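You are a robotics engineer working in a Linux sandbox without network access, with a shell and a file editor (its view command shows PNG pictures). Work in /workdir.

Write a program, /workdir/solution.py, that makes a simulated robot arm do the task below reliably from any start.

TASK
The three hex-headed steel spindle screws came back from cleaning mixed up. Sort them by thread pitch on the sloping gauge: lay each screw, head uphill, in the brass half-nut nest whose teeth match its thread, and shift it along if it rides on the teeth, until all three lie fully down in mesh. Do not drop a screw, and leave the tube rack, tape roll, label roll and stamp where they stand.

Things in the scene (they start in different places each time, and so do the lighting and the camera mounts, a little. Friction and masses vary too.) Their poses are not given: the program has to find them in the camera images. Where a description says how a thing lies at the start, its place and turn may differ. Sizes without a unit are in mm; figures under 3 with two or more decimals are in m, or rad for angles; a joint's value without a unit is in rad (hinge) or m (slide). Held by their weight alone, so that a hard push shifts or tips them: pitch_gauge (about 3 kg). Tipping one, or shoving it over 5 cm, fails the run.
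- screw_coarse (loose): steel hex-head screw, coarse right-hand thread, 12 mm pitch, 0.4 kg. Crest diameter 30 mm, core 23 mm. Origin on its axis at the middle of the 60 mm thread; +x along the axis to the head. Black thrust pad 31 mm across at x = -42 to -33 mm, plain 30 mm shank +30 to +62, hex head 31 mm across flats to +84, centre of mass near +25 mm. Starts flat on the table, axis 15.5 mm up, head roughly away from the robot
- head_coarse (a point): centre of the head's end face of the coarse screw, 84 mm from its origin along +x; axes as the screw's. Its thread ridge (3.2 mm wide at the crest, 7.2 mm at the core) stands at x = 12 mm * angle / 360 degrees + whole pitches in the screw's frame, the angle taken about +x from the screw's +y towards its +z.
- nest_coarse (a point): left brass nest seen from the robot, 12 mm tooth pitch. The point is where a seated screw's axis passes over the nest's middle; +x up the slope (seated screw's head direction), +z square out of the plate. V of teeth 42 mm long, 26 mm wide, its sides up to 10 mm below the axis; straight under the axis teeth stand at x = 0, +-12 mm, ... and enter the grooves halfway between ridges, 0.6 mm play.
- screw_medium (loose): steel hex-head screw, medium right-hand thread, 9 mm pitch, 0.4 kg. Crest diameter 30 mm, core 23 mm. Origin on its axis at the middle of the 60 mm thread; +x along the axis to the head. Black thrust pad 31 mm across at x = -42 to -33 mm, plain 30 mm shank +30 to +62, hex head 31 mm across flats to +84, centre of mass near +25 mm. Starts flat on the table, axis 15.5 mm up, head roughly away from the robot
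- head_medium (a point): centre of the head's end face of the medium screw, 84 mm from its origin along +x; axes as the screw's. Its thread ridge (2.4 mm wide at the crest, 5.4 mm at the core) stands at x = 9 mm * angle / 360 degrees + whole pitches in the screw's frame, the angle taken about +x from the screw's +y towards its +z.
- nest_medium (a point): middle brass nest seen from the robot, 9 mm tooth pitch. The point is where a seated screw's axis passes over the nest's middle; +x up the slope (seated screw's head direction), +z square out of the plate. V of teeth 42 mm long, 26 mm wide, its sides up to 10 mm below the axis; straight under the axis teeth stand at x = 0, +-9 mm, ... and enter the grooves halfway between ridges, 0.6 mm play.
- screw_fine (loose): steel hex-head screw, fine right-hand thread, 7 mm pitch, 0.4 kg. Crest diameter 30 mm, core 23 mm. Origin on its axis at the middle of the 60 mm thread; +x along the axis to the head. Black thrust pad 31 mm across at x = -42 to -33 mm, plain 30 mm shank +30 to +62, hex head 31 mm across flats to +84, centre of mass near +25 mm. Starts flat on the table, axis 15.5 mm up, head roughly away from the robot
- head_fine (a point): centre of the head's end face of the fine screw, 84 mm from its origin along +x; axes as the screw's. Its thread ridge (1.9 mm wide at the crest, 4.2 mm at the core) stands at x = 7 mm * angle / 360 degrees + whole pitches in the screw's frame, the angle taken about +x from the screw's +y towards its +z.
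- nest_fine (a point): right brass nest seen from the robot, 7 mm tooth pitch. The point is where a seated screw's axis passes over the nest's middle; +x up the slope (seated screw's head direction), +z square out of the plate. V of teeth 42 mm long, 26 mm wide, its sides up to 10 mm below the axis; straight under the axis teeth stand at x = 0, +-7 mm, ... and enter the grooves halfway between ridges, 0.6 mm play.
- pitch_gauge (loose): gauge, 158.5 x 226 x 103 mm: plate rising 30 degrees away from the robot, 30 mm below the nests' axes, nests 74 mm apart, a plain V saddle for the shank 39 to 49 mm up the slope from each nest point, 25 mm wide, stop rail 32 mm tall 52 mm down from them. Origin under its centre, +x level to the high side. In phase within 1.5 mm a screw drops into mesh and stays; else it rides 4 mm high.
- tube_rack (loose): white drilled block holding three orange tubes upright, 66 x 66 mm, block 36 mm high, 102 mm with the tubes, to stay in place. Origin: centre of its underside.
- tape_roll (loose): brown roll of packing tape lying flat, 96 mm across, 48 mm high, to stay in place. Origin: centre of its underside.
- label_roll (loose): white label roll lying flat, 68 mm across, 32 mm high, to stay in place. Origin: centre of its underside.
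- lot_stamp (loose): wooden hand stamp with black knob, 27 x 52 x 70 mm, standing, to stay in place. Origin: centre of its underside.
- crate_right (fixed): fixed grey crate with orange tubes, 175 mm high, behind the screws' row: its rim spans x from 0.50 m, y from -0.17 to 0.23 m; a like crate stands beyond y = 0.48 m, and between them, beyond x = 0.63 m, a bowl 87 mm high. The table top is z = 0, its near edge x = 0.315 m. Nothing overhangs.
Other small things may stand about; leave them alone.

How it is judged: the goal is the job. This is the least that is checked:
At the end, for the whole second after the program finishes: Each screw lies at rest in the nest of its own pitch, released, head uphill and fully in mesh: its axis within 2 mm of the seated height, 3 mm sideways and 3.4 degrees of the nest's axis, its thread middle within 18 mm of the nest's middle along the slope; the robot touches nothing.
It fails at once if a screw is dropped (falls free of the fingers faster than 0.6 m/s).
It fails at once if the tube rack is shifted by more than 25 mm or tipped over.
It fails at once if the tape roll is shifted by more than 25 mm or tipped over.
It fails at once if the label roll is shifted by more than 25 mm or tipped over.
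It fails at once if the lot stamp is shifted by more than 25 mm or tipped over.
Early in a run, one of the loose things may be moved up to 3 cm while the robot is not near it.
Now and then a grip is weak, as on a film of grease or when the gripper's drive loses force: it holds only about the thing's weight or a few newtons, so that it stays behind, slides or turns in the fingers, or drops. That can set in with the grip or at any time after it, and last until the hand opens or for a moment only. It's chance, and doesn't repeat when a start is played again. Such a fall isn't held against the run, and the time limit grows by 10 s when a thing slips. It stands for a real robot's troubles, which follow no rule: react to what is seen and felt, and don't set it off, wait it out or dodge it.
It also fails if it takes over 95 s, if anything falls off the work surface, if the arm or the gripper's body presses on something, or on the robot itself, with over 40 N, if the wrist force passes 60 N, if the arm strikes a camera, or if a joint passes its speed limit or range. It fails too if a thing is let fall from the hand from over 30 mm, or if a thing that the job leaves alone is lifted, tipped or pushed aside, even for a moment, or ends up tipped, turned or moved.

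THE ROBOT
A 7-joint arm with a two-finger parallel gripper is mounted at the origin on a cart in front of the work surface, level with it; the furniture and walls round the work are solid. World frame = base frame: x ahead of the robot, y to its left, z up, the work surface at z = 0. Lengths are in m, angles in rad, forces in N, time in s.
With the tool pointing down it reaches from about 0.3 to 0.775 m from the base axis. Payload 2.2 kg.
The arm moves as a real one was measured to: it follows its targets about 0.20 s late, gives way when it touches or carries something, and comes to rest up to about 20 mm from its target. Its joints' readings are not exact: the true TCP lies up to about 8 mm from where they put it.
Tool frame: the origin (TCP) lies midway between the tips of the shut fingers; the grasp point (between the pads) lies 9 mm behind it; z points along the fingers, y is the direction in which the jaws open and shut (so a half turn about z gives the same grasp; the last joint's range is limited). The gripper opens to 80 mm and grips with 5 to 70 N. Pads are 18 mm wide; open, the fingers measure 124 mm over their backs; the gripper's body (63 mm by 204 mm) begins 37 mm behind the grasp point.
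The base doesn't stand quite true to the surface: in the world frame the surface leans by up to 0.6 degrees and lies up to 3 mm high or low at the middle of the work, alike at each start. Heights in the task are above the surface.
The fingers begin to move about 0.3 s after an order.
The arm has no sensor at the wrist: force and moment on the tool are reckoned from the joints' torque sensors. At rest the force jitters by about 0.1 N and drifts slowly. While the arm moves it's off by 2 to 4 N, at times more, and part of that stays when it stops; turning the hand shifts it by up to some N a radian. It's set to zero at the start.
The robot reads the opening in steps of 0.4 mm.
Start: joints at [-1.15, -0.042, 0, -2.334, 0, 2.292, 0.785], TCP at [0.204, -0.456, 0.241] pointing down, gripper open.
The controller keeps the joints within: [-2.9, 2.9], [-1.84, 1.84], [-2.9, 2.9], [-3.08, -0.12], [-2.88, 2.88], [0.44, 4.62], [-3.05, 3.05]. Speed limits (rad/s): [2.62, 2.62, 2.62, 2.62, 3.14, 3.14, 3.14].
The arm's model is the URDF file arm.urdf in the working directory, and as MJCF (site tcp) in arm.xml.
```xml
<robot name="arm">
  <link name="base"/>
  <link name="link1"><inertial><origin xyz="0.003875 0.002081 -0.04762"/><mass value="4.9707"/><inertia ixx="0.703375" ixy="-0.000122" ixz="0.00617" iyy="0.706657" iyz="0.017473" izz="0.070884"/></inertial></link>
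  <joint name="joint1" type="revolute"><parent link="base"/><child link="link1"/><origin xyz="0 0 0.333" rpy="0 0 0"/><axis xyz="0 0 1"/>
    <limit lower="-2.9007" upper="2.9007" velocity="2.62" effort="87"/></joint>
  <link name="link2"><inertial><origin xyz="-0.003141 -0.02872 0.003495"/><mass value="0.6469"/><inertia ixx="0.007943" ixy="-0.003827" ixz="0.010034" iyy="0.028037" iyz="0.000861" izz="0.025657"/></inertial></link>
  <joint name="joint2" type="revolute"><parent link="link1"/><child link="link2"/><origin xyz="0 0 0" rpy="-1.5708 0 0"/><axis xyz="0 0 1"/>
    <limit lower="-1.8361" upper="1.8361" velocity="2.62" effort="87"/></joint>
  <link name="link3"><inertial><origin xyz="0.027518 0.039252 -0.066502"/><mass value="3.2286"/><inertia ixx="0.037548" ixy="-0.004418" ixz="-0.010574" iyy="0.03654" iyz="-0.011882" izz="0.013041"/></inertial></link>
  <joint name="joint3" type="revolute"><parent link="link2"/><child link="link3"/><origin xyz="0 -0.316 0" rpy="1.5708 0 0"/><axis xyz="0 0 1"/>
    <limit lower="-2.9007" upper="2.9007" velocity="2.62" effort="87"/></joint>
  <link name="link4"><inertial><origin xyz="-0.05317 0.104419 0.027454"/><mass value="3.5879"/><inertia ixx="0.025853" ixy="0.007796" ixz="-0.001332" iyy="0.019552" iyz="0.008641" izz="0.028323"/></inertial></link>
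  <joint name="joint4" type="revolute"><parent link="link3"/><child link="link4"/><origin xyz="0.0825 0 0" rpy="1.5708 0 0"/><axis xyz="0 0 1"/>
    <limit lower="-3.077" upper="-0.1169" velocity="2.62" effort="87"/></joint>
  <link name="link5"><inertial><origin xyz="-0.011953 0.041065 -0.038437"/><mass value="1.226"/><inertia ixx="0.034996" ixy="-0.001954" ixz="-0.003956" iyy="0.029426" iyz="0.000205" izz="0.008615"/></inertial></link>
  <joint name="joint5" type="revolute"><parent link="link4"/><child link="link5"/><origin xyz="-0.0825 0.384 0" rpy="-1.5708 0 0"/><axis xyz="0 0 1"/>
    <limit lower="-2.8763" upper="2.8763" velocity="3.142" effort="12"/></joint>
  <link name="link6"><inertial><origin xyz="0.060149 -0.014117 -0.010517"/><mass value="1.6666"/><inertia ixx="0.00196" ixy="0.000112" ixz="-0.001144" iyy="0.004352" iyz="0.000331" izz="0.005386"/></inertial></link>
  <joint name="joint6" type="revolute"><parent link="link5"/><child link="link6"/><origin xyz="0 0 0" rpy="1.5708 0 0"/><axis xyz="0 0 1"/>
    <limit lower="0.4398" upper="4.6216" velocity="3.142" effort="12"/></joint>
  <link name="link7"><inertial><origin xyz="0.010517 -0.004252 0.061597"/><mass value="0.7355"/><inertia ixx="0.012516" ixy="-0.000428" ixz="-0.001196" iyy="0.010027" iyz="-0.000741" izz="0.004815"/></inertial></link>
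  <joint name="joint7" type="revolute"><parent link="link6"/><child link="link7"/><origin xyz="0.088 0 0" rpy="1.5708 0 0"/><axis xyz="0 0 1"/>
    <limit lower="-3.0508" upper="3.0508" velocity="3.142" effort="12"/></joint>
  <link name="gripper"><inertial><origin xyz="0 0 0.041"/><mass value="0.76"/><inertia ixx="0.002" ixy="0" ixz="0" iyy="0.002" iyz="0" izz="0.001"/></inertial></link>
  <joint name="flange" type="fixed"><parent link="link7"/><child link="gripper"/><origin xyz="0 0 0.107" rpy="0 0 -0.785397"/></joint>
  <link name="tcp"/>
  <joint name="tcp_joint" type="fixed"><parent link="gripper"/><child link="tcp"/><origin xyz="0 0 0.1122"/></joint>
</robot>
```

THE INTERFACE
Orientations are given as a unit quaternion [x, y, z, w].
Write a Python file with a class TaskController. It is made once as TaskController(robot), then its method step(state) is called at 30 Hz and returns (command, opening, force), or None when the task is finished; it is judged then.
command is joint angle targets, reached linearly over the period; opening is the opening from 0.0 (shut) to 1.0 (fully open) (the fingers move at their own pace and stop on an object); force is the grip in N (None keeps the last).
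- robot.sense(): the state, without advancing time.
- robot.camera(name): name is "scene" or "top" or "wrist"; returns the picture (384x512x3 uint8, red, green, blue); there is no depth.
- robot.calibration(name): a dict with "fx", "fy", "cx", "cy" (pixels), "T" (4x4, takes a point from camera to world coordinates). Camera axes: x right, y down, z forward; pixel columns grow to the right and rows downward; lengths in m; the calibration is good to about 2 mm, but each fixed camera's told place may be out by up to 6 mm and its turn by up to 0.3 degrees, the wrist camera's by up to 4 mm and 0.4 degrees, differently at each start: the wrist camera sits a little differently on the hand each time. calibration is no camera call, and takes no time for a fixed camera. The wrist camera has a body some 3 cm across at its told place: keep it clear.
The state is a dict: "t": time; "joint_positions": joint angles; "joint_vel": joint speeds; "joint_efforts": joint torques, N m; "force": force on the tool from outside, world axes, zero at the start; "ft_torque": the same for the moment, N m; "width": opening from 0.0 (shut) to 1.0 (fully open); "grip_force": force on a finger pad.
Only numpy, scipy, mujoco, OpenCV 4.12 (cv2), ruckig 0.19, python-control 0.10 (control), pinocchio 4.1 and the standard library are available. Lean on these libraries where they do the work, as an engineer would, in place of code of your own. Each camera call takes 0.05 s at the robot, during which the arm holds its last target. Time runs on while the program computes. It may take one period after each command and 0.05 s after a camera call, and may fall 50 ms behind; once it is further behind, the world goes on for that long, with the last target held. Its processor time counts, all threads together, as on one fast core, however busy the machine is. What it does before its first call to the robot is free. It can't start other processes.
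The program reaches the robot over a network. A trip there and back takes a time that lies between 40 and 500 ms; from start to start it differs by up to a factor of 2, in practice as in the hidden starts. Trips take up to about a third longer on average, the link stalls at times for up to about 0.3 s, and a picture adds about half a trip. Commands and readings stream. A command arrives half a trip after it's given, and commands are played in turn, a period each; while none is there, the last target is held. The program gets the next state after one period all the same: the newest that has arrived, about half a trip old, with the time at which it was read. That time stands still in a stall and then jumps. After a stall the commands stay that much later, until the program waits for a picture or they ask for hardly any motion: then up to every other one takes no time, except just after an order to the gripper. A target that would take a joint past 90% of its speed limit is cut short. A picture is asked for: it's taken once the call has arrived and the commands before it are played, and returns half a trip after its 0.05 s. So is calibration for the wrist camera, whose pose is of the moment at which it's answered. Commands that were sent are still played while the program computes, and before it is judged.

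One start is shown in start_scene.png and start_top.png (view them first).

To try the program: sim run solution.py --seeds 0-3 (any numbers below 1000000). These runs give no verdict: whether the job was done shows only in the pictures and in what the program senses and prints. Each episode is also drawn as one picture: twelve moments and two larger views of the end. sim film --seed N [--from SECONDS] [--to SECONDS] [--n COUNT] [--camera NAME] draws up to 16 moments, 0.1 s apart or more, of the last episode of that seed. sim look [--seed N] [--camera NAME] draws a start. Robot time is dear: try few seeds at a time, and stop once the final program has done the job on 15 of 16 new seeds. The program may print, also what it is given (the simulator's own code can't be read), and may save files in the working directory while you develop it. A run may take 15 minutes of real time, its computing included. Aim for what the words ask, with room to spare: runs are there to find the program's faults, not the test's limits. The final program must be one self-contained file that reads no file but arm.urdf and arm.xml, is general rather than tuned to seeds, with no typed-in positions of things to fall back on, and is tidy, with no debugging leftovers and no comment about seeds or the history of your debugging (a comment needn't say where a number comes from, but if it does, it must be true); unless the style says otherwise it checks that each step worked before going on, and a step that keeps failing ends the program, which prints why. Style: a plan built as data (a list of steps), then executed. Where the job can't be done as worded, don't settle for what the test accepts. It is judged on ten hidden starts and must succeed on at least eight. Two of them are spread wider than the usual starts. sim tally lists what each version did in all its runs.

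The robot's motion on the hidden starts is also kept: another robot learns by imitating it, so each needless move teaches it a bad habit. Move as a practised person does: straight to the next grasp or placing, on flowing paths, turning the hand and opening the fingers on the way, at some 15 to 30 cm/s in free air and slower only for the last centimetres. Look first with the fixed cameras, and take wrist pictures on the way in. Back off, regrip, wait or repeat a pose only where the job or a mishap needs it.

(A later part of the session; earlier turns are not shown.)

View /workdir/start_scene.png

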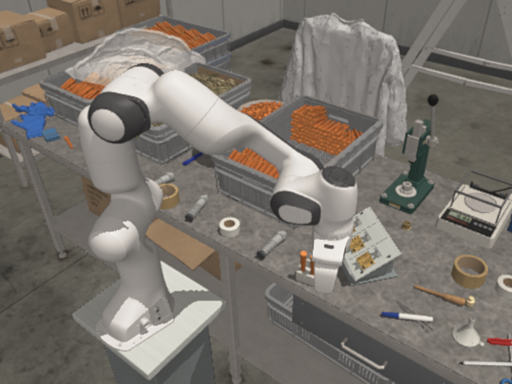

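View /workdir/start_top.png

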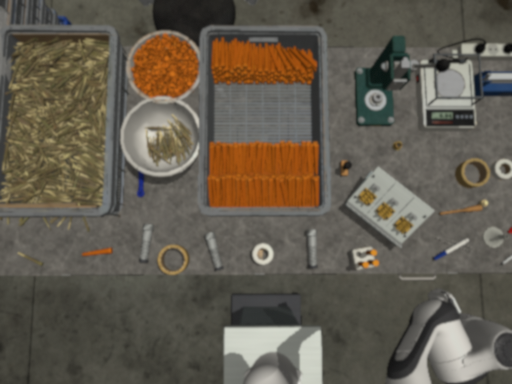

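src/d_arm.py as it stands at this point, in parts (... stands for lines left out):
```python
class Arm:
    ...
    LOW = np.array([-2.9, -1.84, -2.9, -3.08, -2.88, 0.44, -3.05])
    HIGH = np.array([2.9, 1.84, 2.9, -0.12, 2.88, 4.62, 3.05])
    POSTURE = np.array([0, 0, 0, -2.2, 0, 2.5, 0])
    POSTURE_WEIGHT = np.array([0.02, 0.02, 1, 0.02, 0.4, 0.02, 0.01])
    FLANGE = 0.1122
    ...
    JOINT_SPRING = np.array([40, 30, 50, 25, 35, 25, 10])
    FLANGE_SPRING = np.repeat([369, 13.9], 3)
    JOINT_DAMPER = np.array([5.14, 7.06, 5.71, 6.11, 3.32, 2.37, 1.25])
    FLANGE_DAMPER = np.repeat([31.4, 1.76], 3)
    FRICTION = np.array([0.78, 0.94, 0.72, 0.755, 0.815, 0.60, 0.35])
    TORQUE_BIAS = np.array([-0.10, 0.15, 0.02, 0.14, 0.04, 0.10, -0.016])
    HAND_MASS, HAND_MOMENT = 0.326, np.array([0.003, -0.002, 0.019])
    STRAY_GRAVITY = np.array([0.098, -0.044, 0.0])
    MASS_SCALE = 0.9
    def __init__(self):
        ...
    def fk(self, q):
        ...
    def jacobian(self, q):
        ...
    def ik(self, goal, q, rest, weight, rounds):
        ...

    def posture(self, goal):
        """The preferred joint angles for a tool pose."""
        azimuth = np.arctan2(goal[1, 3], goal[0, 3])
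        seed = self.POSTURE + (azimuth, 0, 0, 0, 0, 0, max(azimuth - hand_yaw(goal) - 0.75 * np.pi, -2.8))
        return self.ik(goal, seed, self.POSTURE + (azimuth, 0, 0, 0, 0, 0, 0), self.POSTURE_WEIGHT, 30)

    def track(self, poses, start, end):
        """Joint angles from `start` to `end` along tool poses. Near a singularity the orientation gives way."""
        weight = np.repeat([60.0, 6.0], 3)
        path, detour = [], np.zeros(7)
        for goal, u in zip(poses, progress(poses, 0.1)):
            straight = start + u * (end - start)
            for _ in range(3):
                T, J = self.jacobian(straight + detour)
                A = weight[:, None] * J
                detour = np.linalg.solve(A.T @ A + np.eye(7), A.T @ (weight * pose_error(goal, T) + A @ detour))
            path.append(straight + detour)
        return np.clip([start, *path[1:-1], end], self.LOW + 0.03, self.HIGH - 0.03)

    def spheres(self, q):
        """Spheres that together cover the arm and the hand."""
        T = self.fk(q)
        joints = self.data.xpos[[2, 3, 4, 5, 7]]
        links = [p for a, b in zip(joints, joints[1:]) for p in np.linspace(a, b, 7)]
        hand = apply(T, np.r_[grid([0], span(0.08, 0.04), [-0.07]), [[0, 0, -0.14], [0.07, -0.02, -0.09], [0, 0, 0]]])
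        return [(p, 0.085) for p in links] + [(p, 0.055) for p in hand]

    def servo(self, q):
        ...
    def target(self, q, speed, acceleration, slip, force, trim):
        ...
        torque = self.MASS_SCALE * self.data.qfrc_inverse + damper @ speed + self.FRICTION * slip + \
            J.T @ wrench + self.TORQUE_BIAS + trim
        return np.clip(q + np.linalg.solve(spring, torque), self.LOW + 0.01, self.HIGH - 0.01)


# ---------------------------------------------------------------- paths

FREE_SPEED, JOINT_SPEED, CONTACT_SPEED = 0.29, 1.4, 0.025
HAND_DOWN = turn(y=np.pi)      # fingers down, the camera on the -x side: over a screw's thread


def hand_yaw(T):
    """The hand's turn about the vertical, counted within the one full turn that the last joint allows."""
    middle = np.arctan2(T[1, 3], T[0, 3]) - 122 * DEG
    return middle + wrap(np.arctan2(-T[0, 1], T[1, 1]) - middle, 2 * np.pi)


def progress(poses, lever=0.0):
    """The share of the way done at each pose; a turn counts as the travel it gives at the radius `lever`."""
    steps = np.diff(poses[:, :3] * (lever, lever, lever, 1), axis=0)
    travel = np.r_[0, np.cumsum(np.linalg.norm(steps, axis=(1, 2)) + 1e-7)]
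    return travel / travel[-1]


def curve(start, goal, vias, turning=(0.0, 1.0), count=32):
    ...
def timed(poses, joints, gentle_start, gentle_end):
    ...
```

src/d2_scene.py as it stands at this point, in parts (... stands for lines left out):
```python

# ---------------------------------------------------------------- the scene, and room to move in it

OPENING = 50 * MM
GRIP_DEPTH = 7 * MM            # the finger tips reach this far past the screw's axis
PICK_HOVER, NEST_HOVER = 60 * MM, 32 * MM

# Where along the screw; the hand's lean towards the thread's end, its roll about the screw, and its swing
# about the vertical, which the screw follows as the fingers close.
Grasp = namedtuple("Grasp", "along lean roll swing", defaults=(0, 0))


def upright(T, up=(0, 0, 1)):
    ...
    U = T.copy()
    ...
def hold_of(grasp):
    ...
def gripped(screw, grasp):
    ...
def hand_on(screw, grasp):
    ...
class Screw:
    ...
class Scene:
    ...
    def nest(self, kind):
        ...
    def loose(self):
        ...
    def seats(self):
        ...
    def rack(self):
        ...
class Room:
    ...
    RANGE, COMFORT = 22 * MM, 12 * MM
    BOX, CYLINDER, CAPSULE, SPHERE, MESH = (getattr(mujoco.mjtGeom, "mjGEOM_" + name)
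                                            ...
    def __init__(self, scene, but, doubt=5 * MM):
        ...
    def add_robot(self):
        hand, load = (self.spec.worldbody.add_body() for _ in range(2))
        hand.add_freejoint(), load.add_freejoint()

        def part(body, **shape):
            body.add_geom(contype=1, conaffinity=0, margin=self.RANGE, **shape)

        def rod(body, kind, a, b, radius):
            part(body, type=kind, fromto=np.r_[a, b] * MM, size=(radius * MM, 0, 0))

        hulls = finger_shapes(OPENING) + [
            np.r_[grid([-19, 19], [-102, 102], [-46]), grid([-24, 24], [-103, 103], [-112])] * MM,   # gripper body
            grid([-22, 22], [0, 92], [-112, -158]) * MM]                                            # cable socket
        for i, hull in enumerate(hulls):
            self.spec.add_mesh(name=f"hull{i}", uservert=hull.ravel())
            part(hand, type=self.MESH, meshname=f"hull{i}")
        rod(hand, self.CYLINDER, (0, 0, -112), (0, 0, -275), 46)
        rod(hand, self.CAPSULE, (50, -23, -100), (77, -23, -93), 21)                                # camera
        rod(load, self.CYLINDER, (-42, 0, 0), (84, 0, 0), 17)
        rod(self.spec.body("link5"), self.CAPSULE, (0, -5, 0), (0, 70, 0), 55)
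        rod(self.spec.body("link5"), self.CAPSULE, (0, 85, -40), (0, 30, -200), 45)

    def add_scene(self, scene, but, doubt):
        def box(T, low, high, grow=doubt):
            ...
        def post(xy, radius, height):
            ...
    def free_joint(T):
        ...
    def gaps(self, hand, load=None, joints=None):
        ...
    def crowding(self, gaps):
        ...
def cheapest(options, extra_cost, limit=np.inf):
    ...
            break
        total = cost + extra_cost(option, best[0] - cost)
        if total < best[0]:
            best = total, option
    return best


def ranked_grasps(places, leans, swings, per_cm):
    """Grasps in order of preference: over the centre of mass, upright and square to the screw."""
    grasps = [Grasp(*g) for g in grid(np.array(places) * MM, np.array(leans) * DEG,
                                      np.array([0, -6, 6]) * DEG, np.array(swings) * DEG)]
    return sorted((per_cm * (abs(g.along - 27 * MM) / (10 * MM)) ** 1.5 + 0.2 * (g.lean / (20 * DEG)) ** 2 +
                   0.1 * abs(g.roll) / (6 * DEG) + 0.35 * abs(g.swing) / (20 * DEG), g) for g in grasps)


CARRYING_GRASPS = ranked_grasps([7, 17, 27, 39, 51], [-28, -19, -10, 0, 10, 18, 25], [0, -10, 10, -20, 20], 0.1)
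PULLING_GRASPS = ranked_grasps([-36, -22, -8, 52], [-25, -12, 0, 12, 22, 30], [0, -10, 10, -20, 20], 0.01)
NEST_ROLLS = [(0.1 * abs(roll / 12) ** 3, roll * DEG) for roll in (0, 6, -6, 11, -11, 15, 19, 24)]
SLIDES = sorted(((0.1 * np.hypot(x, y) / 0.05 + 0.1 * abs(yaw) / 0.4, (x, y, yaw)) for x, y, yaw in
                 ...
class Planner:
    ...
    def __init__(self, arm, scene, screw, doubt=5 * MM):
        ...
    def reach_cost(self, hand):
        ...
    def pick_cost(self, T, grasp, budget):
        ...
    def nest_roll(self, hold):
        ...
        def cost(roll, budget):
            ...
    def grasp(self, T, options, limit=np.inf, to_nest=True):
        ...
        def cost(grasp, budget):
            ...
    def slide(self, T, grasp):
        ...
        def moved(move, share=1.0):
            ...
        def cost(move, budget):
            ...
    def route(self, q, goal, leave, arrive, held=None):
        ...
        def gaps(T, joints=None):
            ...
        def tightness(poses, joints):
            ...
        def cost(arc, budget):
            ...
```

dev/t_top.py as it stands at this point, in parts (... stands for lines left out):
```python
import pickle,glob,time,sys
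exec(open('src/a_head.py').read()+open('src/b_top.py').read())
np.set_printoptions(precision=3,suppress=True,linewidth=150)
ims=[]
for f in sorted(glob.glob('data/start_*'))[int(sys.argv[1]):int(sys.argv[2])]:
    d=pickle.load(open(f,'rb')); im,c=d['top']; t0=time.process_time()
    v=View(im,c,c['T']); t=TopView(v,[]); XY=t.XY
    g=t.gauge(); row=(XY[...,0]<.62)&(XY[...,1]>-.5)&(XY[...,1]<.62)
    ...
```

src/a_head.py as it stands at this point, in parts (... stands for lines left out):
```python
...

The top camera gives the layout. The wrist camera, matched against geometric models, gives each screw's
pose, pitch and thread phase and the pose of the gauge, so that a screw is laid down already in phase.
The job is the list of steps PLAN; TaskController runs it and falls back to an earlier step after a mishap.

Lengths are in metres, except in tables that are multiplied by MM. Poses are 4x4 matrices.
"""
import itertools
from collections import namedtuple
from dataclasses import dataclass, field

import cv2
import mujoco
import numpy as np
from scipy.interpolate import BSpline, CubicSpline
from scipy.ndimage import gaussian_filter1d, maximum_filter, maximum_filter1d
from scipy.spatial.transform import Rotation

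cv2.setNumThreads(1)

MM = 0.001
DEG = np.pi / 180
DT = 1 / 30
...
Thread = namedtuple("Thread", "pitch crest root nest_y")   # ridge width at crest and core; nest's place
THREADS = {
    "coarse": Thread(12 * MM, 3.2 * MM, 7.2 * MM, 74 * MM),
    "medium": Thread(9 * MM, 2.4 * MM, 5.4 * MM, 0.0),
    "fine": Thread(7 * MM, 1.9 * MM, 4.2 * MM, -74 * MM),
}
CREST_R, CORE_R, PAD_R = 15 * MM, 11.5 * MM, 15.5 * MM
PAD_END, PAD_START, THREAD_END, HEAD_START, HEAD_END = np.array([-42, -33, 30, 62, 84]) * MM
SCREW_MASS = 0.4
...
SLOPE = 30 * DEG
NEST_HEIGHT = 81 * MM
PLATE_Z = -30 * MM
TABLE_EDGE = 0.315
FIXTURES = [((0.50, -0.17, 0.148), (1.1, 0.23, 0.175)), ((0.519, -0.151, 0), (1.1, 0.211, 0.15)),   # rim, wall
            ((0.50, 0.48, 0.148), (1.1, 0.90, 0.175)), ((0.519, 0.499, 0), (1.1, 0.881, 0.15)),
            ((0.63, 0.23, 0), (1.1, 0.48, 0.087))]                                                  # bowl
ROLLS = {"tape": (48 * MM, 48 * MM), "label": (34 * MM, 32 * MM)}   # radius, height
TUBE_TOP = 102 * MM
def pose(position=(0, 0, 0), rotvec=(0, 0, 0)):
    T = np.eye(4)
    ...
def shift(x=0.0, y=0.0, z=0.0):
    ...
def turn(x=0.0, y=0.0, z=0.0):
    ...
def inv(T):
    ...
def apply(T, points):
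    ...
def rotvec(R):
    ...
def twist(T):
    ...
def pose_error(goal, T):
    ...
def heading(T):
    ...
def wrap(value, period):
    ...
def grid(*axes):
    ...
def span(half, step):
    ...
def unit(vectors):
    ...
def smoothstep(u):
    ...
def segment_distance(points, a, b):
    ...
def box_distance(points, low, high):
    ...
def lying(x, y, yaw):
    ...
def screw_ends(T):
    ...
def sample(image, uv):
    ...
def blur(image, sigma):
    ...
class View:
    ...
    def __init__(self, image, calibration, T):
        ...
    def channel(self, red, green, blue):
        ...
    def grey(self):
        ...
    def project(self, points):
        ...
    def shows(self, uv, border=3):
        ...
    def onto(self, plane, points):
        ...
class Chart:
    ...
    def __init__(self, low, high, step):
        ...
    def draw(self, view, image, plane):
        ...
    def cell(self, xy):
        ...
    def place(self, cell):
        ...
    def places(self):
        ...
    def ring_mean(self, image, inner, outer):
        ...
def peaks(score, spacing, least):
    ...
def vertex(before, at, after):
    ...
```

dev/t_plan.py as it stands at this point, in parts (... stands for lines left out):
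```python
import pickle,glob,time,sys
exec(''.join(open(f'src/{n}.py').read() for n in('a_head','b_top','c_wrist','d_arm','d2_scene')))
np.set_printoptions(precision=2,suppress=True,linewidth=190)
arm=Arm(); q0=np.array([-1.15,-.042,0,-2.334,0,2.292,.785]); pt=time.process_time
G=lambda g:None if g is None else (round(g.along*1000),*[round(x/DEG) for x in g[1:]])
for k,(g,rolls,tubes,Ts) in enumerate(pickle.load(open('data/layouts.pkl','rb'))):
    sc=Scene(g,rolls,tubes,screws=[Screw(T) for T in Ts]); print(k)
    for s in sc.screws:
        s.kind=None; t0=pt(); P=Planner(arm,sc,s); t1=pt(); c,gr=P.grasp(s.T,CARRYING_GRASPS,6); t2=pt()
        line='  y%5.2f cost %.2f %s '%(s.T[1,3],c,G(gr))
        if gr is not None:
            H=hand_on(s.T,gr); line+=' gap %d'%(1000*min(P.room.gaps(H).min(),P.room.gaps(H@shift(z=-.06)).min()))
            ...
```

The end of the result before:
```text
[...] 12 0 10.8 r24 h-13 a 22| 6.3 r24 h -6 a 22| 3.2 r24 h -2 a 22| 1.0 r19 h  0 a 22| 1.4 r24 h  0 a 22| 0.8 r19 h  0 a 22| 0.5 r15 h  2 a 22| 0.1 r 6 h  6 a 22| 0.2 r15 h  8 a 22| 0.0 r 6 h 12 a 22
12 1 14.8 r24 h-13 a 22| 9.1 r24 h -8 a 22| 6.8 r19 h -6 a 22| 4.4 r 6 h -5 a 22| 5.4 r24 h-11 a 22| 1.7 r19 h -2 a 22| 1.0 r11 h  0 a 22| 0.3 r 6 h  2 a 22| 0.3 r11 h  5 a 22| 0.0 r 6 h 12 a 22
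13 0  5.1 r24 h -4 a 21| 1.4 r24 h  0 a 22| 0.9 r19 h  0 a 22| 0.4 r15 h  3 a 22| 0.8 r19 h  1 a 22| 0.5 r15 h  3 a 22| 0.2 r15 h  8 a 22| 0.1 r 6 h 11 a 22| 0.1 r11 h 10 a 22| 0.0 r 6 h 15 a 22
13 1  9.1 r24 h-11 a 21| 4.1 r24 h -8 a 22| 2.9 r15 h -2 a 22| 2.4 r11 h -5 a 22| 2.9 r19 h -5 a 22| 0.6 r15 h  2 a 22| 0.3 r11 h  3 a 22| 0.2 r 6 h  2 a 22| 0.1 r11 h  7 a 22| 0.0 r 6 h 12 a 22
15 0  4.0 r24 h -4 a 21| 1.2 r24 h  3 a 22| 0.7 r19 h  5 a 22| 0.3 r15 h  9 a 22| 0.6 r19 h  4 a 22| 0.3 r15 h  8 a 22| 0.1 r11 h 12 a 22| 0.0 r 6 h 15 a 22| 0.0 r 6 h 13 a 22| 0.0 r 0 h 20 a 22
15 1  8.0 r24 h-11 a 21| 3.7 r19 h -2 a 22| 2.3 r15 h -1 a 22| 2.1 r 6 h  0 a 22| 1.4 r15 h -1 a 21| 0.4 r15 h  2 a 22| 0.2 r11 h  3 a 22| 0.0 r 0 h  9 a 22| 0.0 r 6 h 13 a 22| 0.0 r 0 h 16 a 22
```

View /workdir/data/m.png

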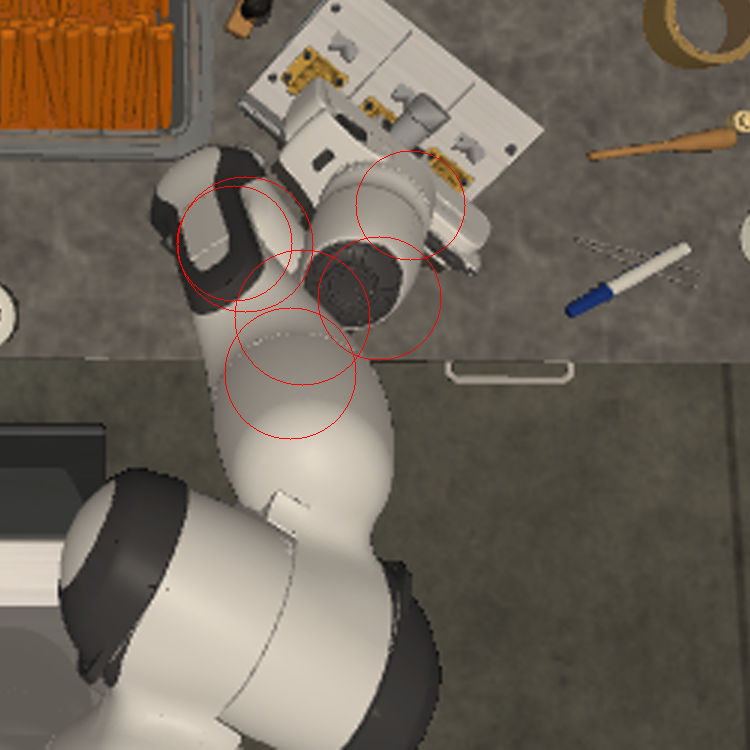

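```bash
cd /workdir; python3 - <<'E'
s=open('src/d_arm.py').read()
a=s.index("    def track("); b=s.index("    def spheres(")
s=s[:a]+s[b:]
s=s[:s.index("def progress(")]+'''class Move:
    """A move between two sets of joint angles. The hand turns as it would with the joints moving evenly, after
    the share `steady` of the way; the tool's position follows a spline guided by via points."""

    SHARES = 0.5 - 0.5 * np.cos(np.linspace(0, np.pi, 30))

    def __init__(self, arm, start, end, steady=0.0, settled=1.0):
        self.arm, self.start, self.end = arm, start, end
        u = np.clip((self.SHARES - steady) / (settled - steady), 0, 1)
        self.even = start + (0.4 * u + 0.6 * smoothstep(u))[:, None] * (end - start)
        self.turning = np.array([arm.fk(q) for q in self.even])

    def poses(self, vias):
        points = np.array([self.turning[0, :3, 3], *vias, self.turning[-1, :3, 3]])
        degree = min(3, len(points) - 1)
        knots = np.r_[np.zeros(degree), np.linspace(0, 1, len(points) - degree + 1), np.ones(degree)]
        spline, u = BSpline(knots, points, degree), np.linspace(0, 1, 200)
        travel = np.r_[0, np.cumsum(np.linalg.norm(np.diff(spline(u), axis=0), axis=1) + 1e-9)]
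        poses = self.turning.copy()
        poses[:, :3, 3] = spline(np.interp(self.SHARES * travel[-1], travel, u))
        return poses

    def joints(self, poses):
        """Joint angles along the poses. Near a singularity the orientation gives way."""
        weight = np.repeat([80.0, 5.0], 3)
        path, detour = [], np.zeros(7)
        for goal, even in zip(poses[1:-1], self.even[1:-1]):
            for _ in range(3):
                T, J = self.arm.jacobian(even + detour)
                A = weight[:, None] * J
                detour = np.linalg.solve(A.T @ A + np.eye(7), A.T @ (weight * pose_error(goal, T) + A @ detour))
            path.append(np.clip(even + detour, Arm.LOW + 0.04, Arm.HIGH - 0.04))
        return np.array([self.start, *path, self.end])

    def timed(self, vias, gentle_start=False, gentle_end=False):
        """Joint angles for each control period; at a gentle end the last centimetres are slow."""
        poses, u = self.poses(vias), np.linspace(0, len(self.SHARES) - 1, 240)
        path = CubicSpline(np.arange(len(poses)), self.joints(poses))
        steps = np.linalg.norm(np.diff(CubicSpline(np.arange(len(poses)), poses[:, :3, 3])(u), axis=0), axis=1)
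        travel = np.cumsum(steps)
        speed = np.full(len(steps), FREE_SPEED)
        if gentle_start:
            speed = np.minimum(speed, 0.08 + 6 * travel)
        if gentle_end:
            speed = np.minimum(speed, CONTACT_SPEED + 6 * (travel[-1] - travel))
        turns = np.diff(path(u), axis=0)
        lengths = np.linalg.norm(turns, axis=1) + 1e-9
        bends = np.linalg.norm(np.gradient(turns / lengths[:, None], axis=0), axis=1)
        periods = np.max([steps / speed, np.abs(turns).max(1) / JOINT_SPEED,
                          np.sqrt(bends * lengths / JOINT_ACCELERATION)], 0)
        clock = np.r_[0, np.cumsum(gaussian_filter1d(periods, 5, mode="nearest") + 1e-7)]
        ramp = np.hanning(int(np.clip(0.65 * np.sqrt(clock[-1]), 0.3, 0.7) / DT) + 2)
        ticks = np.linspace(0, clock[-1], int(np.ceil(clock[-1] / DT)) + 1)
        ticks = np.convolve(np.pad(ticks, len(ramp) - 1, "edge"), ramp / ramp.sum(), "valid")
        return gaussian_filter1d(path(np.interp(ticks, clock, u)), 0.9, 0, mode="nearest")

'''
s=s.replace("FREE_SPEED, JOINT_SPEED, CONTACT_SPEED = 0.29, 1.4, 0.025","FREE_SPEED, CONTACT_SPEED, JOINT_SPEED, JOINT_ACCELERATION = 0.29, 0.025, 1.4, 6.0")
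s=s.replace('''    def spheres(''','''    def nearby(self, goal, q):
        """The joint angles for a tool pose that are closest to q."""
        return self.ik(goal, q, q, np.ones(7), 8)

    def spheres(''')
open('src/d_arm.py','w').write(s)

s=open('src/d2_scene.py').read()
s=s.replace("(0, -5, 0), (0, 70, 0), 55)","(0, -5, 0), (0, 78, 0), 55)")
s=s[:s.index("def ranked_grasps(")]+'''def ranked_grasps(places, leans):
    """Grasps in order of preference: `places` (mm: cost) on the screw, the hand upright and square to it."""
    return sorted((places[along] + 0.2 * (lean / 20) ** 2 + 0.1 * abs(roll) / 6 + 0.35 * abs(swing) / 20,
                   Grasp(along * MM, lean * DEG, roll * DEG, swing * DEG))
                  for along, lean, roll, swing in grid(list(places), leans, [0, -6, 6], [0, -10, 10, -20, 20]))


CARRYING_GRASPS = ranked_grasps({27: 0, 17: 0.12, 39: 0.1, 7: 0.35, 51: 0.3, 72: 0.7}, [-25, -12, 0, 10, 18, 25])
PULLING_GRASPS = ranked_grasps({27: 0, 7: 0.05, 51: 0.05, -8: 0.2, -22: 0.25, -36: 0.3}, [-25, -12, 0, 12, 22, 30])
NEST_ROLLS = [(0.1 * abs(roll / 12) ** 3, roll * DEG) for roll in (0, 6, -6, 11, -11, 15, 19)]
REGRASP_COST = 1.5


class Planner:
    """Chooses grasps and paths for one screw."""

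    def __init__(self, arm, scene, screw):
        self.arm, self.scene, self.screw = arm, scene, screw
        self.room = Room(scene, screw)
        self.nest_costs = {}

    def reach_cost(self, hand):
        q = self.arm.posture(hand)
        missed = np.abs(pose_error(hand, self.arm.fk(q))).max() > MM
        near_limit = max(0, 0.2 - np.minimum(q - Arm.LOW, Arm.HIGH - q).min())
        return 100 * missed + 5 * near_limit + 0.5 * (q[6] > 1.5) + \\
            self.room.crowding(self.room.gaps(shift(z=2), joints=q))

    def pick_cost(self, T, grasp, budget, way_in=PICK_HOVER):
        load = gripped(T, grasp)
        hand = load @ hold_of(grasp)
        gaps = self.room.gaps(hand, load if grasp.swing else None)
        for back in (way_in, way_in / 2):
            if self.room.crowding(gaps) < budget:
                gaps = np.minimum(gaps, self.room.gaps(hand @ shift(z=-back)))
        return self.room.crowding(gaps)

    def nest_roll(self, hold):
        """The cost of laying the screw down with this hold, and the best roll of the hand about the screw."""
        def cost(roll, budget):
            hand = self.scene.nest(self.screw.kind) @ pose((2 * MM, 0, 0), (roll, 0, 0)) @ hold
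            gaps = np.minimum(self.room.gaps(hand), self.room.gaps(shift(z=NEST_HOVER) @ hand))
            gaps[self.room.nests] = Room.RANGE
            return self.room.crowding(gaps)
        total, roll = cheapest(NEST_ROLLS, cost)
        return total + self.reach_cost(self.scene.nest(self.screw.kind) @ turn(x=roll) @ hold), roll

    def nest_cost(self, grasp):
        if self.screw.kind and grasp[:2] not in self.nest_costs:
            self.nest_costs[grasp[:2]] = self.nest_roll(hold_of(grasp))[0]
        return self.nest_costs.get(grasp[:2], 0)

    def grasp(self, options=CARRYING_GRASPS, limit=np.inf):
        """The cost and the best of `options`; a carrying grasp must also suit the screw's nest."""
        T = upright(self.screw.T)

        def cost(grasp, budget):
            carrying = options is CARRYING_GRASPS
            if carrying and self.nest_costs.get(grasp[:2], 0) >= budget:
                return np.inf
            total = self.pick_cost(T, grasp, budget)
            if total < budget and carrying:
                total += self.nest_cost(grasp)
            return total + (self.reach_cost(hand_on(T, grasp)) if total < budget else 0)
        return cheapest(options, cost, limit)

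    def viewpoint(self, grasp):
        """A tool pose on the way to the grasp from which the camera sees the thread nearly side on."""
        T = upright(self.screw.T)
        options = []
        for lean, along, back in grid([grasp.lean, min(grasp.lean, 10 * DEG), 0], [grasp.along, 27 * MM],
                                      PICK_HOVER + np.array([0, 0.025, 0.05, 0.08, 0.11])):
            hand = hand_on(T, grasp._replace(lean=lean, along=along)) @ shift(z=-back)
            eye = apply(inv(T) @ hand, CAMERA_PLACE) + (15 * MM, 0, 0)
            slant = abs(np.arctan2(eye[0], eye[2]))
            options.append((max(slant - 22 * DEG, 0) / (25 * DEG) + 3 * back + 0.3 * abs(lean - grasp.lean) +
                            3 * abs(along - grasp.along), hand))
        return cheapest(sorted(options, key=lambda option: option[0]),
                        lambda hand, _: self.room.crowding(self.room.gaps(hand)))[1]

    def free_places(self, T, reach):
        """Poses on the table near T, with the cost of going there and of picking the screw up again; best first."""
        plain = [(cost + self.nest_cost(grasp), grasp) for cost, grasp in CARRYING_GRASPS
                 if not (grasp.roll or grasp.swing) and grasp.lean > -20 * DEG]
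        plain = sorted(plain)[:5] + [option for option in plain if option[1][:2] == (17 * MM, 25 * DEG)]
        places = []
        yaws = {heading(T), heading(T) - 0.4, heading(T) + 0.4} if abs(heading(T)) < 1 else {0, heading(T)}
        for x, y, yaw in grid(np.arange(0.39, 0.56, 0.02), T[1, 3] + span(reach, 0.025), list(yaws)):
            goal = lying(x, y, yaw)
            if self.room.gaps(shift(z=2), goal).min() > 8 * MM:
                cost = cheapest(plain, lambda grasp, budget: self.pick_cost(goal, grasp, budget), 12)[0]
                places.append((cost + 2 * np.linalg.norm((goal - T)[:2, 3]) + 0.2 * abs(yaw - heading(T)), goal))
        return sorted(places, key=lambda place: place[0])

    def relocation(self, limit):
        """A grasp, a better place for the screw, and how high to lift it on the way; None if too costly."""
        T = upright(self.screw.T)
        places = self.free_places(T, 0.2)
        grasps, seen = [], set()
        for cost, grasp in PULLING_GRASPS:
            if grasp[:2] not in seen:
                cost += self.pick_cost(T, grasp, 1.2)
                if cost < 1.5:
                    seen.add(grasp[:2])
                    grasps.append((cost, grasp))
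        options = sorted(((a + b, (grasp, goal)) for a, grasp in sorted(grasps)[:6] for b, goal in places[:60]),
                         key=lambda option: option[0])
        lifts = {}

        def cost(option, budget):
            grasp, goal = option
            start, hold = gripped(T, grasp._replace(roll=0)), turn(x=grasp.roll) @ hold_of(grasp)
            total = self.pick_cost(goal, grasp._replace(swing=0), budget)
            if total >= budget:
                return np.inf
            allowed = np.minimum(self.room.gaps(start @ hold, start) - 3 * MM, 3 * MM)
            for lift in (12 * MM, 65 * MM) if grasp.along > 0 else (12 * MM,):
                way = [pose(start[:3, 3] + u * (goal - start)[:3, 3] + (0, 0, lift * np.sqrt(np.sin(np.pi * u))),
                            (0, 0, heading(start) + u * wrap(heading(goal) - heading(start), 2 * np.pi)))
                       for u in np.linspace(0.08, 0.92, 8)]
                if all((self.room.gaps(S @ hold, S) >= allowed).all() for S in way):
                    lifts[id(option)] = lift
                    return total + 3 * lift + self.reach_cost(hand_on(T, grasp)) + self.reach_cost(goal @ hold)
            return np.inf
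        best = cheapest(options, cost, limit)[1]
        return best and (*best, lifts[id(best)])

    def route(self, q, goal, leave, arrive, held=None, **pace):
        """The timed joint path on an arc that is short and has room to spare. It sets off along the vector
        `leave` and comes in from the direction of `arrive`."""
        start = self.arm.fk(q)
        a, b = start[:3, 3] + leave, goal[:3, 3] + arrive
        distance = np.linalg.norm(b - a) + MM
        length = distance + np.linalg.norm(leave) + np.linalg.norm(arrive)
        move = Move(self.arm, q, self.arm.posture(goal), min(0.5 * np.linalg.norm(leave) / length, 0.3),
                    1 - min(0.6 * np.linalg.norm(arrive) / length, 0.3))

        def gaps(T):
            return self.room.gaps(T, None if held is None else T @ held)

        def vias(limit, rise, inset, aside):
            shares = np.array([0.25, 0.75] if not inset else [0, min(inset / distance, 0.3),
                                                              1 - min(inset / distance, 0.3), 1])
            last = b + (0, aside, 0)
            middle = a + shares[:, None] * (last - a)
            middle[:, 0] = np.minimum(middle[:, 0], np.maximum(limit, middle[:, 0] * (middle[:, 1] < CORRIDOR_END)))
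            middle[:, 2] = np.maximum(middle[:, 2], min(a[2], b[2]) + rise)
            return [a, *middle, last]

        @functools.cache
        def cost(shape):
            """Length and height, and what the path lacks of full room; near an end, of the room at that end."""
            poses = move.poses(vias(*shape))
            places = poses[:, :3, 3]
            wanted = np.minimum(*[gap - 2 * MM + 0.12 * np.linalg.norm(places - place, axis=1)[:, None]
                                  for gap, place in ends])
            found = np.array([gaps(T) for T in poses])
            lack = np.maximum(np.minimum(wanted, Room.RANGE) - found, 0) * np.interp(found, (0, Room.RANGE), (15, 1))
            return np.linalg.norm(np.diff(places, axis=0), axis=1).sum() + 0.3 * places[:, 2].mean() + \\
                lack.max(0) @ self.room.weights

        ends = [(gaps(T), T[:3, 3]) for T in (start, goal)]
        choices = ([1, 0.47, 0.435, 0.4, 0.365], [0, 0.025, 0.05, 0.08, 0.12, 0.17], [0, 0.07], [0, -0.03, 0.03])
        shape = (0.435, 0.08, 0.07, 0) if distance > 0.15 else (1, 0, 0, 0)
        for i in (0, 1, 3, 2, 0, 1):
            shape = min((shape[:i] + (value,) + shape[i + 1:] for value in choices[i]), key=cost)
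        return move.timed(vias(*shape), **pace)

'''
s=s.replace("PICK_HOVER, NEST_HOVER = 60 * MM, 32 * MM","PICK_HOVER, NEST_HOVER = 60 * MM, 34 * MM\nCAMERA_PLACE = np.array([77, -23, -93]) * MM      # roughly, in the tool frame\nCORRIDOR_END = -0.25           # past this y the crates no longer narrow the way")
open('src/d2_scene.py','w').write(s)
s=open('src/a_head.py').read()
s=s.replace("import itertools\nfrom collections import namedtuple","import functools\nimport itertools\nfrom collections import Counter, namedtuple").replace(", maximum_filter1d","")
open('src/a_head.py','w').write(s)
E
cat > dev/t_plan.py <<'E'
import pickle,glob,time,sys
exec(''.join(open(f'src/{n}.py').read() for n in('a_head','b_top','c_wrist','d_arm','d2_scene')))
np.set_printoptions(precision=2,suppress=True,linewidth=190)
arm=Arm(); q0=np.array([-1.15,-.042,0,-2.334,0,2.292,.785]); pt=time.process_time
G=lambda g:None if g is None else (round(g.along*1000),*[round(x/DEG) for x in g[1:]])
def rep(P,tr,held=None):
    ps=np.array([arm.fk(q) for q in tr]); gp=np.array([P.room.gaps(T,None if held is None else T@held,j) for T,j in zip(ps,tr)]); gp[:,P.room.nests]=1
    return ' [%d:%d@%.1f z%.2f T%.1f a%.0f v%.1f]'%(gp.min(0).argmin(),gp.min()*1000,gp.min(1).argmin()/len(tr),ps[:,2,3].max(),len(tr)/30,np.abs(np.diff(tr,2,axis=0)).max()*900,np.abs(np.diff(tr,axis=0)).max()*30)
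for k,(g,rolls,tubes,Ts) in enumerate(pickle.load(open('data/layouts.pkl','rb'))):
    print(k)
    for i,T in enumerate(Ts):
        s=Screw(T); sc=Scene(g,rolls,tubes,screws=[s,Screw(None,'medium',np.eye(4))]+([Screw(Ts[2])] if i==1 else []))
        P=Planner(arm,sc,s); c,gr=P.grasp(limit=2.5)
        if gr is None: gr=P.grasp(PULLING_GRASPS)[1]
        V=P.viewpoint(gr); t0=pt(); tr=P.route(q0,V,np.zeros(3),-V[:3,2]*.03); line='  y%5.2f %.2f %s view z%.2f'%(s.T[1,3],c,G(gr),V[2,3])+rep(P,tr)+' %.2f'%(pt()-t0)
        s.kind='coarse'
        for it in range(3):
            t0=pt(); c2,g2=P.grasp(); line+=' | %.2f %s %.2f'%(c2,G(g2),pt()-t0)
            if c2<REGRASP_COST+.7: break
            t0=pt(); r=P.relocation(c2-REGRASP_COST); line+=' reloc %.2f '%(pt()-t0)
            if not r: break
            line+='%s %s %d %d\n        '%(G(r[0]),r[1][:2,3],heading(r[1])/DEG,r[2]*1000); s.T=r[1]
        H=hand_on(s.T,g2)
        if it==0: tr=P.route(tr[-1],H,np.zeros(3),-H[:3,2]*.035,gentle_end=True); line+=rep(P,tr)
        r=P.nest_roll(hold_of(g2))[1]; P2=shift(z=NEST_HOVER)@sc.nest(s.kind)@turn(x=r)@hold_of(g2); t3=pt()
        tr=P.route(arm.posture(H),P2,-H[:3,2]*.05,np.array([0,0,.02]),inv(hold_of(g2)),gentle_start=True)
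        print(line+' roll %d'%round(r/DEG)+rep(P,tr,inv(hold_of(g2)))+' %.2f'%(pt()-t3))
E
OMP_NUM_THREADS=1 python3 dev/t_plan.py
```

```text
0
  y-0.18 0.93 (7, 18, 0, 20) view z0.15 [0:21@1.0 z0.24 T3.3 a10 v1.4] 0.02 | 2.49 (39, -25, -6, -20) 0.15 reloc 0.19 (-36, 22, 0, 0) [ 0.39 -0.16] -17 12
         | 0.01 (27, 0, 0, 0) 0.00 roll 6 [8:17@0.0 z0.18 T2.5 a8 v1.0] 0.03
  y 0.13 0.00 (27, 0, 0, 0) view z0.07 [0:21@1.0 z0.24 T3.4 a5 v1.4] 0.02 | 0.01 (27, 0, 0, 0) 0.00 [0:20@0.2 z0.07 T1.0 a3 v0.6] roll 6 [0:21@0.0 z0.18 T3.4 a5 v1.0] 0.03
  y 0.46 0.00 (27, 0, 0, 0) view z0.07 [2:14@1.0 z0.24 T4.2 a4 v0.9] 0.02 | 0.02 (27, 0, 0, 0) 0.00 [5:11@1.0 z0.07 T1.0 a3 v0.4] roll 6 [5:11@0.0 z0.18 T4.5 a5 v0.9] 0.03
1
  y-0.17 0.38 (39, 0, -6, 10) view z0.07 [8:21@0.8 z0.24 T3.4 a9 v1.4] 0.02 | 0.38 (39, 0, -6, 10) 0.03 [12:14@1.0 z0.07 T1.0 a5 v0.6] roll 0 [12:14@0.0 z0.18 T2.3 a6 v1.1] 0.03
  y 0.20 0.12 (27, 0, 6, 0) view z0.07 [0:9@0.9 z0.24 T3.6 a5 v1.4] 0.02 | 0.12 (27, 0, 6, 0) 0.01 [0:9@0.0 z0.07 T1.0 a5 v0.6] roll 0 [0:13@0.2 z0.18 T3.5 a7 v1.4] 0.03
  y 0.27 2.50 (-36, 22, 0, 0) view z0.18 [0:3@1.0 z0.24 T3.6 a4 v1.3] 0.02 | 23.14 (7, 18, 6, -20) 0.16 reloc 0.28 (-36, 12, 0, -10) [0.53 0.35] 0 12
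         | 0.03 (27, 0, 0, 0) 0.00 roll 0 [0:0@0.9 z0.18 T4.0 a6 v1.2] 0.04
2
  y-0.17 0.77 (17, 25, -6, -10) view z0.18 [0:22@0.0 z0.24 T2.9 a7 v1.4] 0.02 | 2.90 (51, 10, 0, 20) 0.14 reloc 0.18 (-36, 12, 0, 0) [ 0.39 -0.12] -26 12
         | 0.01 (27, 0, 0, 0) 0.00 roll 6 [0:17@0.2 z0.17 T2.3 a5 v0.9] 0.04
  y 0.17 0.00 (27, 0, 0, 0) view z0.07 [0:22@0.0 z0.24 T3.2 a5 v1.4] 0.02 | 0.01 (27, 0, 0, 0) 0.00 [14:19@0.6 z0.07 T1.0 a3 v0.6] roll 6 [14:19@0.1 z0.18 T3.4 a5 v1.0] 0.03
  y 0.26 0.34 (27, 18, 0, -10) view z0.09 [0:9@1.0 z0.24 T3.5 a4 v1.2] 0.02 | 0.79 (27, 10, -6, -10) 0.07 [0:4@0.5 z0.09 T1.2 a6 v0.8] roll 11 [5:4@0.2 z0.18 T3.8 a4 v1.0] 0.04
3
  y-0.15 0.70 (17, 25, 0, -10) view z0.15 [0:21@1.0 z0.24 T2.8 a7 v1.4] 0.02 | 1.98 (17, 18, 0, -10) 0.14 [8:5@1.0 z0.15 T1.6 a9 v1.3] roll 11 [8:5@0.0 z0.18 T2.4 a6 v1.4] 0.05
  y 0.20 0.19 (27, 10, 6, 0) view z0.09 [0:12@0.9 z0.24 T3.8 a6 v1.4] 0.02 | 0.21 (27, 10, 6, 0) 0.01 [5:9@1.0 z0.09 T1.4 a10 v1.4] roll 6 [5:9@0.0 z0.20 T3.7 a5 v1.6] 0.04
  y 0.45 0.00 (27, 0, 0, 0) view z0.07 [0:22@0.0 z0.24 T4.2 a4 v1.2] 0.02 | 0.01 (27, 0, 0, 0) 0.00 [0:22@0.0 z0.07 T1.0 a2 v0.4] roll 6 [0:16@0.7 z0.18 T4.5 a7 v1.4] 0.03
4
  y-0.16 0.35 (17, 10, 0, -10) view z0.09 [0:13@0.9 z0.24 T3.0 a7 v1.4] 0.02 | 1.73 (51, 0, 0, 20) 0.12 [8:2@1.0 z0.16 T2.1 a7 v1.1] roll 6 [8:2@0.0 z0.18 T2.4 a7 v0.8] 0.05
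  y 0.19 0.03 (27, 0, 0, 0) view z0.07 [0:22@0.0 z0.24 T3.3 a4 v1.4] 0.02 | 0.17 (27, -12, 0, 0) 0.02 [0:7@1.0 z0.07 T1.1 a11 v1.2] roll 6 [0:7@0.0 z0.18 T3.4 a5 v0.9] 0.03
  y 0.44 0.10 (27, 0, -6, 0) view z0.07 [0:22@0.0 z0.24 T4.1 a3 v0.9] 0.02 | 0.31 (39, 0, -6, 0) 0.03 [5:15@1.0 z0.07 T1.0 a3 v0.4] roll 11 [0:4@0.7 z0.15 T4.2 a5 v1.0] 0.04
5
  y-0.11 0.00 (27, 0, 0, 0) view z0.07 [0:21@1.0 z0.24 T3.5 a8 v1.4] 0.02 | 1.41 (39, 0, 0, 0) 0.10 [0:9@1.0 z0.07 T1.0 a3 v0.5] roll 15 [0:5@0.9 z0.14 T2.4 a6 v1.3] 0.04
  y 0.14 0.18 (27, 0, 6, 0) view z0.07 [0:22@0.0 z0.24 T3.3 a5 v1.4] 0.02 | 1.20 (51, 0, 6, 0) 0.10 [0:2@1.0 z0.07 T1.1 a6 v0.6] roll 15 [0:2@0.0 z0.15 T3.1 a6 v1.3] 0.04
  y 0.28 0.94 (17, 18, -6, -20) view z0.15 [0:22@0.0 z0.24 T3.8 a5 v0.9] 0.02 | 17.67 (17, 10, 6, -20) 0.15 reloc 0.26 (-8, 12, 0, 0) [0.51 0.35] 0 12
         | 0.64 (51, -12, 0, 0) 0.02 roll 11 [0:10@0.2 z0.15 T4.4 a6 v1.1] 0.03
6
  y-0.14 0.10 (27, 0, -6, 0) view z0.07 [0:22@0.0 z0.24 T3.6 a8 v1.4] 0.02 | 0.14 (27, 0, -6, 0) 0.01 [6:11@1.0 z0.07 T1.0 a5 v0.7] roll 6 [6:11@0.0 z0.23 T2.7 a6 v1.0] 0.04
  y 0.18 0.10 (27, 0, 6, 0) view z0.07 [0:22@0.0 z0.24 T3.5 a5 v1.4] 0.02 | 0.14 (27, 0, 6, 0) 0.01 [5:14@1.0 z0.07 T1.0 a6 v0.7] roll 6 [5:14@0.0 z0.18 T3.5 a5 v1.1] 0.03
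  y 0.38 0.17 (27, 0, 6, 0) view z0.07 [2:7@0.9 z0.24 T4.1 a5 v1.0] 0.02 | 0.21 (27, 0, 6, 0) 0.01 [2:7@0.4 z0.07 T1.0 a2 v0.4] roll 6 [2:5@0.2 z0.23 T4.3 a4 v0.9] 0.04
7
  y-0.05 0.00 (27, 0, 0, 0) view z0.07 [0:17@1.0 z0.24 T3.4 a7 v1.4] 0.02 | 2.00 (39, 0, 0, 0) 0.09 [0:5@1.0 z0.07 T1.0 a3 v0.6] roll 19 [0:5@0.0 z0.18 T3.2 a7 v1.3] 0.04
  y 0.21 0.10 (27, 0, 6, 0) view z0.07 [0:22@0.0 z0.24 T3.4 a5 v1.4] 0.02 | 1.28 (51, 0, 6, 0) 0.11 [0:4@1.0 z0.07 T1.1 a4 v0.6] roll 15 [0:4@0.0 z0.15 T3.4 a7 v1.4] 0.03
  y 0.33 0.10 (27, 0, -6, 0) view z0.07 [0:13@0.8 z0.24 T4.2 a5 v1.0] 0.02 | 1.13 (51, -12, -6, -10) 0.12 [4:7@1.0 z0.07 T1.2 a12 v1.3] roll 11 [4:7@0.0 z0.15 T4.4 a6 v1.1] 0.03
8
  y-0.14 0.04 (27, 0, 0, 0) view z0.07 [0:14@1.0 z0.24 T3.1 a7 v1.4] 0.02 | 6.86 (72, 0, -6, 20) 0.11 reloc 0.10 (27, 0, 0, 0) [ 0.39 -0.11] -7 12
         | 4.52 (72, 10, 0, 0) 0.02 reloc 0.07  roll 19 [0:10@0.0 z0.19 T3.3 a8 v1.6] 0.04
  y 0.11 0.00 (27, 0, 0, 0) view z0.07 [0:22@0.0 z0.24 T3.3 a5 v1.4] 0.02 | 4.96 (72, 10, 0, 0) 0.11 reloc 0.10  [0:0@1.0 z0.07 T1.2 a10 v1.3] roll 19 [0:0@0.0 z0.17 T4.3 a9 v1.9] 0.04
  y 0.42 0.18 (27, 18, 0, 0) view z0.15 [2:12@1.0 z0.24 T4.0 a4 v1.0] 0.02 | 10.21 (39, 10, 0, 20) 0.12 reloc 0.20 (7, 12, 0, 0) [0.47 0.35] 9 12
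         | 2.00 (72, -12, 0, 0) 0.02 roll 15 [5:7@0.2 z0.23 T4.2 a4 v0.9] 0.04
9
  y-0.03 0.00 (27, 0, 0, 0) view z0.07 [0:22@0.0 z0.24 T3.5 a7 v1.4] 0.02 | 0.06 (27, 0, 0, 0) 0.01 [6:11@1.0 z0.07 T1.0 a4 v0.6] roll 6 [0:5@0.8 z0.17 T2.6 a6 v1.3] 0.04
  y 0.19 0.10 (39, 0, 0, 0) view z0.07 [0:13@1.0 z0.24 T3.3 a5 v1.4] 0.02 | 0.11 (39, 0, 0, 0) 0.01 [0:12@1.0 z0.07 T1.1 a6 v0.6] roll 6 [0:12@0.0 z0.18 T3.5 a5 v1.1] 0.04
  y 0.45 0.05 (27, 10, 0, 0) view z0.09 [0:22@0.0 z0.24 T4.1 a4 v1.1] 0.02 | 0.24 (27, 10, 0, 0) 0.01 [2:15@0.5 z0.09 T1.1 a3 v0.6] roll 11 [3:7@0.0 z0.18 T5.1 a6 v1.6] 0.04
10
  y-0.13 0.00 (27, 0, 0, 0) view z0.07 [8:20@0.8 z0.24 T3.5 a8 v1.4] 0.02 | 0.02 (27, 0, 0, 0) 0.00 [8:15@1.0 z0.07 T1.1 a4 v0.6] roll 6 [8:15@0.0 z0.23 T2.8 a6 v0.9] 0.04
  y 0.25 0.83 (27, 18, 6, -20) view z0.15 [0:8@1.0 z0.24 T3.5 a5 v1.4] 0.02 | 1.40 (17, 10, 6, -20) 0.12 [0:2@1.0 z0.15 T1.4 a4 v1.0] roll 11 [0:2@0.0 z0.20 T3.9 a4 v1.2] 0.04
  y 0.39 0.05 (27, 10, 0, 0) view z0.09 [0:18@0.8 z0.24 T4.1 a5 v1.2] 0.02 | 0.19 (27, 0, 0, 10) 0.02 [2:15@0.5 z0.09 T1.2 a9 v1.1] roll 6 [0:14@0.7 z0.18 T4.4 a5 v0.9] 0.03
11
  y-0.15 0.34 (17, 10, 0, -10) view z0.09 [0:19@0.9 z0.24 T2.9 a7 v1.4] 0.02 | 2.72 (27, 0, 6, -20) 0.13 reloc 0.14 (-8, 0, 0, 0) [ 0.39 -0.12] -5 12
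         | 0.11 (39, 0, 0, 0) 0.00 roll 6 [8:14@0.0 z0.18 T2.6 a8 v1.0] 0.04
  y 0.23 0.89 (72, 0, 6, 0) view z0.07 [0:7@1.0 z0.24 T3.5 a5 v1.4] 0.02 | 0.89 (72, 0, 6, 0) 0.08 [0:6@1.0 z0.07 T1.1 a4 v0.6] roll 0 [0:6@0.0 z0.22 T3.4 a4 v0.9] 0.04
  y 0.45 0.15 (27, 10, -6, 0) view z0.09 [0:22@0.0 z0.24 T4.1 a4 v0.9] 0.02 | 0.39 (39, 0, 6, 10) 0.04 [2:12@1.0 z0.09 T1.4 a12 v1.4] roll 6 [2:12@0.1 z0.23 T4.5 a4 v0.9] 0.03
12
  y-0.08 0.00 (27, 0, 0, 0) view z0.07 [0:22@0.0 z0.24 T3.2 a7 v1.4] 0.02 | 1.43 (72, 0, 0, 10) 0.12 [0:2@1.0 z0.07 T1.2 a5 v0.7] roll 11 [0:2@0.1 z0.16 T2.2 a5 v0.9] 0.04
  y 0.27 0.59 (17, 18, -6, -10) view z0.15 [0:10@0.9 z0.24 T3.6 a4 v1.0] 0.02 | 21.52 (39, 18, 0, -20) 0.14 reloc 0.28 (7, 12, 0, -10) [0.39 0.22] 5 12
         | 1.95 (72, 10, 6, 0) 0.03 roll 15 [0:9@0.0 z0.16 T3.4 a5 v0.9] 0.03
  y 0.35 0.08 (27, 10, 0, 0) view z0.09 [0:10@1.0 z0.24 T4.1 a5 v0.9] 0.02 | 2.42 (51, 0, -6, 10) 0.13 reloc 0.19  [4:8@1.0 z0.09 T1.2 a9 v1.2] roll 19 [0:0@0.7 z0.15 T4.5 a8 v1.6] 0.03
13
  y-0.15 0.15 (27, 10, -6, 0) view z0.07 [0:22@0.0 z0.24 T3.2 a8 v1.4] 0.02 | 2.03 (39, 0, -6, -10) 0.13 [8:11@1.0 z0.07 T1.2 a5 v0.6] roll 19 [0:10@1.0 z0.18 T2.7 a6 v1.3] 0.04
  y 0.17 0.20 (27, 10, 6, 0) view z0.09 [0:9@0.9 z0.24 T3.9 a6 v1.4] 0.02 | 1.71 (51, 0, 0, -20) 0.12 [5:6@1.0 z0.09 T1.7 a11 v1.4] roll 15 [5:6@0.0 z0.18 T3.7 a6 v1.3] 0.04
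  y 0.38 0.10 (27, 0, 6, 0) view z0.07 [0:11@0.7 z0.24 T4.1 a5 v1.0] 0.02 | 0.85 (51, -12, 0, 0) 0.09 [4:5@1.0 z0.07 T1.2 a13 v1.3] roll 11 [4:5@0.0 z0.18 T4.4 a5 v1.0] 0.03
14
  y-0.18 0.05 (27, 10, 0, 0) view z0.09 [0:22@0.0 z0.24 T2.9 a8 v1.4] 0.02 | 0.32 (27, 0, 0, 10) 0.03 [0:15@0.5 z0.09 T1.3 a9 v1.3] roll 11 [0:8@0.8 z0.14 T2.1 a6 v1.4] 0.03
  y 0.13 0.00 (27, 0, 0, 0) view z0.07 [0:22@0.0 z0.24 T3.4 a6 v1.4] 0.02 | 0.14 (27, 0, 0, 0) 0.01 [0:22@0.0 z0.07 T1.0 a3 v0.6] roll 11 [0:8@0.9 z0.14 T3.4 a8 v1.4] 0.03
  y 0.35 0.05 (27, 10, 0, 0) view z0.09 [0:16@0.7 z0.24 T3.9 a4 v0.8] 0.02 | 0.24 (27, 0, -6, 0) 0.02 [0:11@0.5 z0.09 T1.2 a8 v1.0] roll 11 [0:8@0.9 z0.18 T4.3 a6 v1.3] 0.04
15
  y-0.10 0.31 (51, 0, 0, 0) view z0.07 [0:13@1.0 z0.24 T3.5 a8 v1.4] 0.02 | 0.62 (51, 0, 0, 0) 0.06 [6:10@1.0 z0.07 T1.1 a7 v0.6] roll 11 [6:10@0.0 z0.18 T2.4 a5 v0.9] 0.04
  y 0.15 0.15 (27, 10, 6, 0) view z0.09 [0:15@1.0 z0.24 T3.1 a4 v1.1] 0.02 | 1.37 (39, 0, 6, 20) 0.12 [0:9@0.7 z0.09 T1.8 a11 v1.4] roll 15 [0:7@0.7 z0.15 T3.0 a6 v1.3] 0.04
  y 0.42 0.05 (27, 10, 0, 0) view z0.09 [0:22@0.0 z0.24 T4.1 a4 v1.0] 0.02 | 1.53 (39, 0, 6, 20) 0.12 [2:5@1.0 z0.09 T1.4 a12 v1.4] roll 15 [2:5@0.0 z0.18 T4.6 a7 v1.4] 0.04
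```

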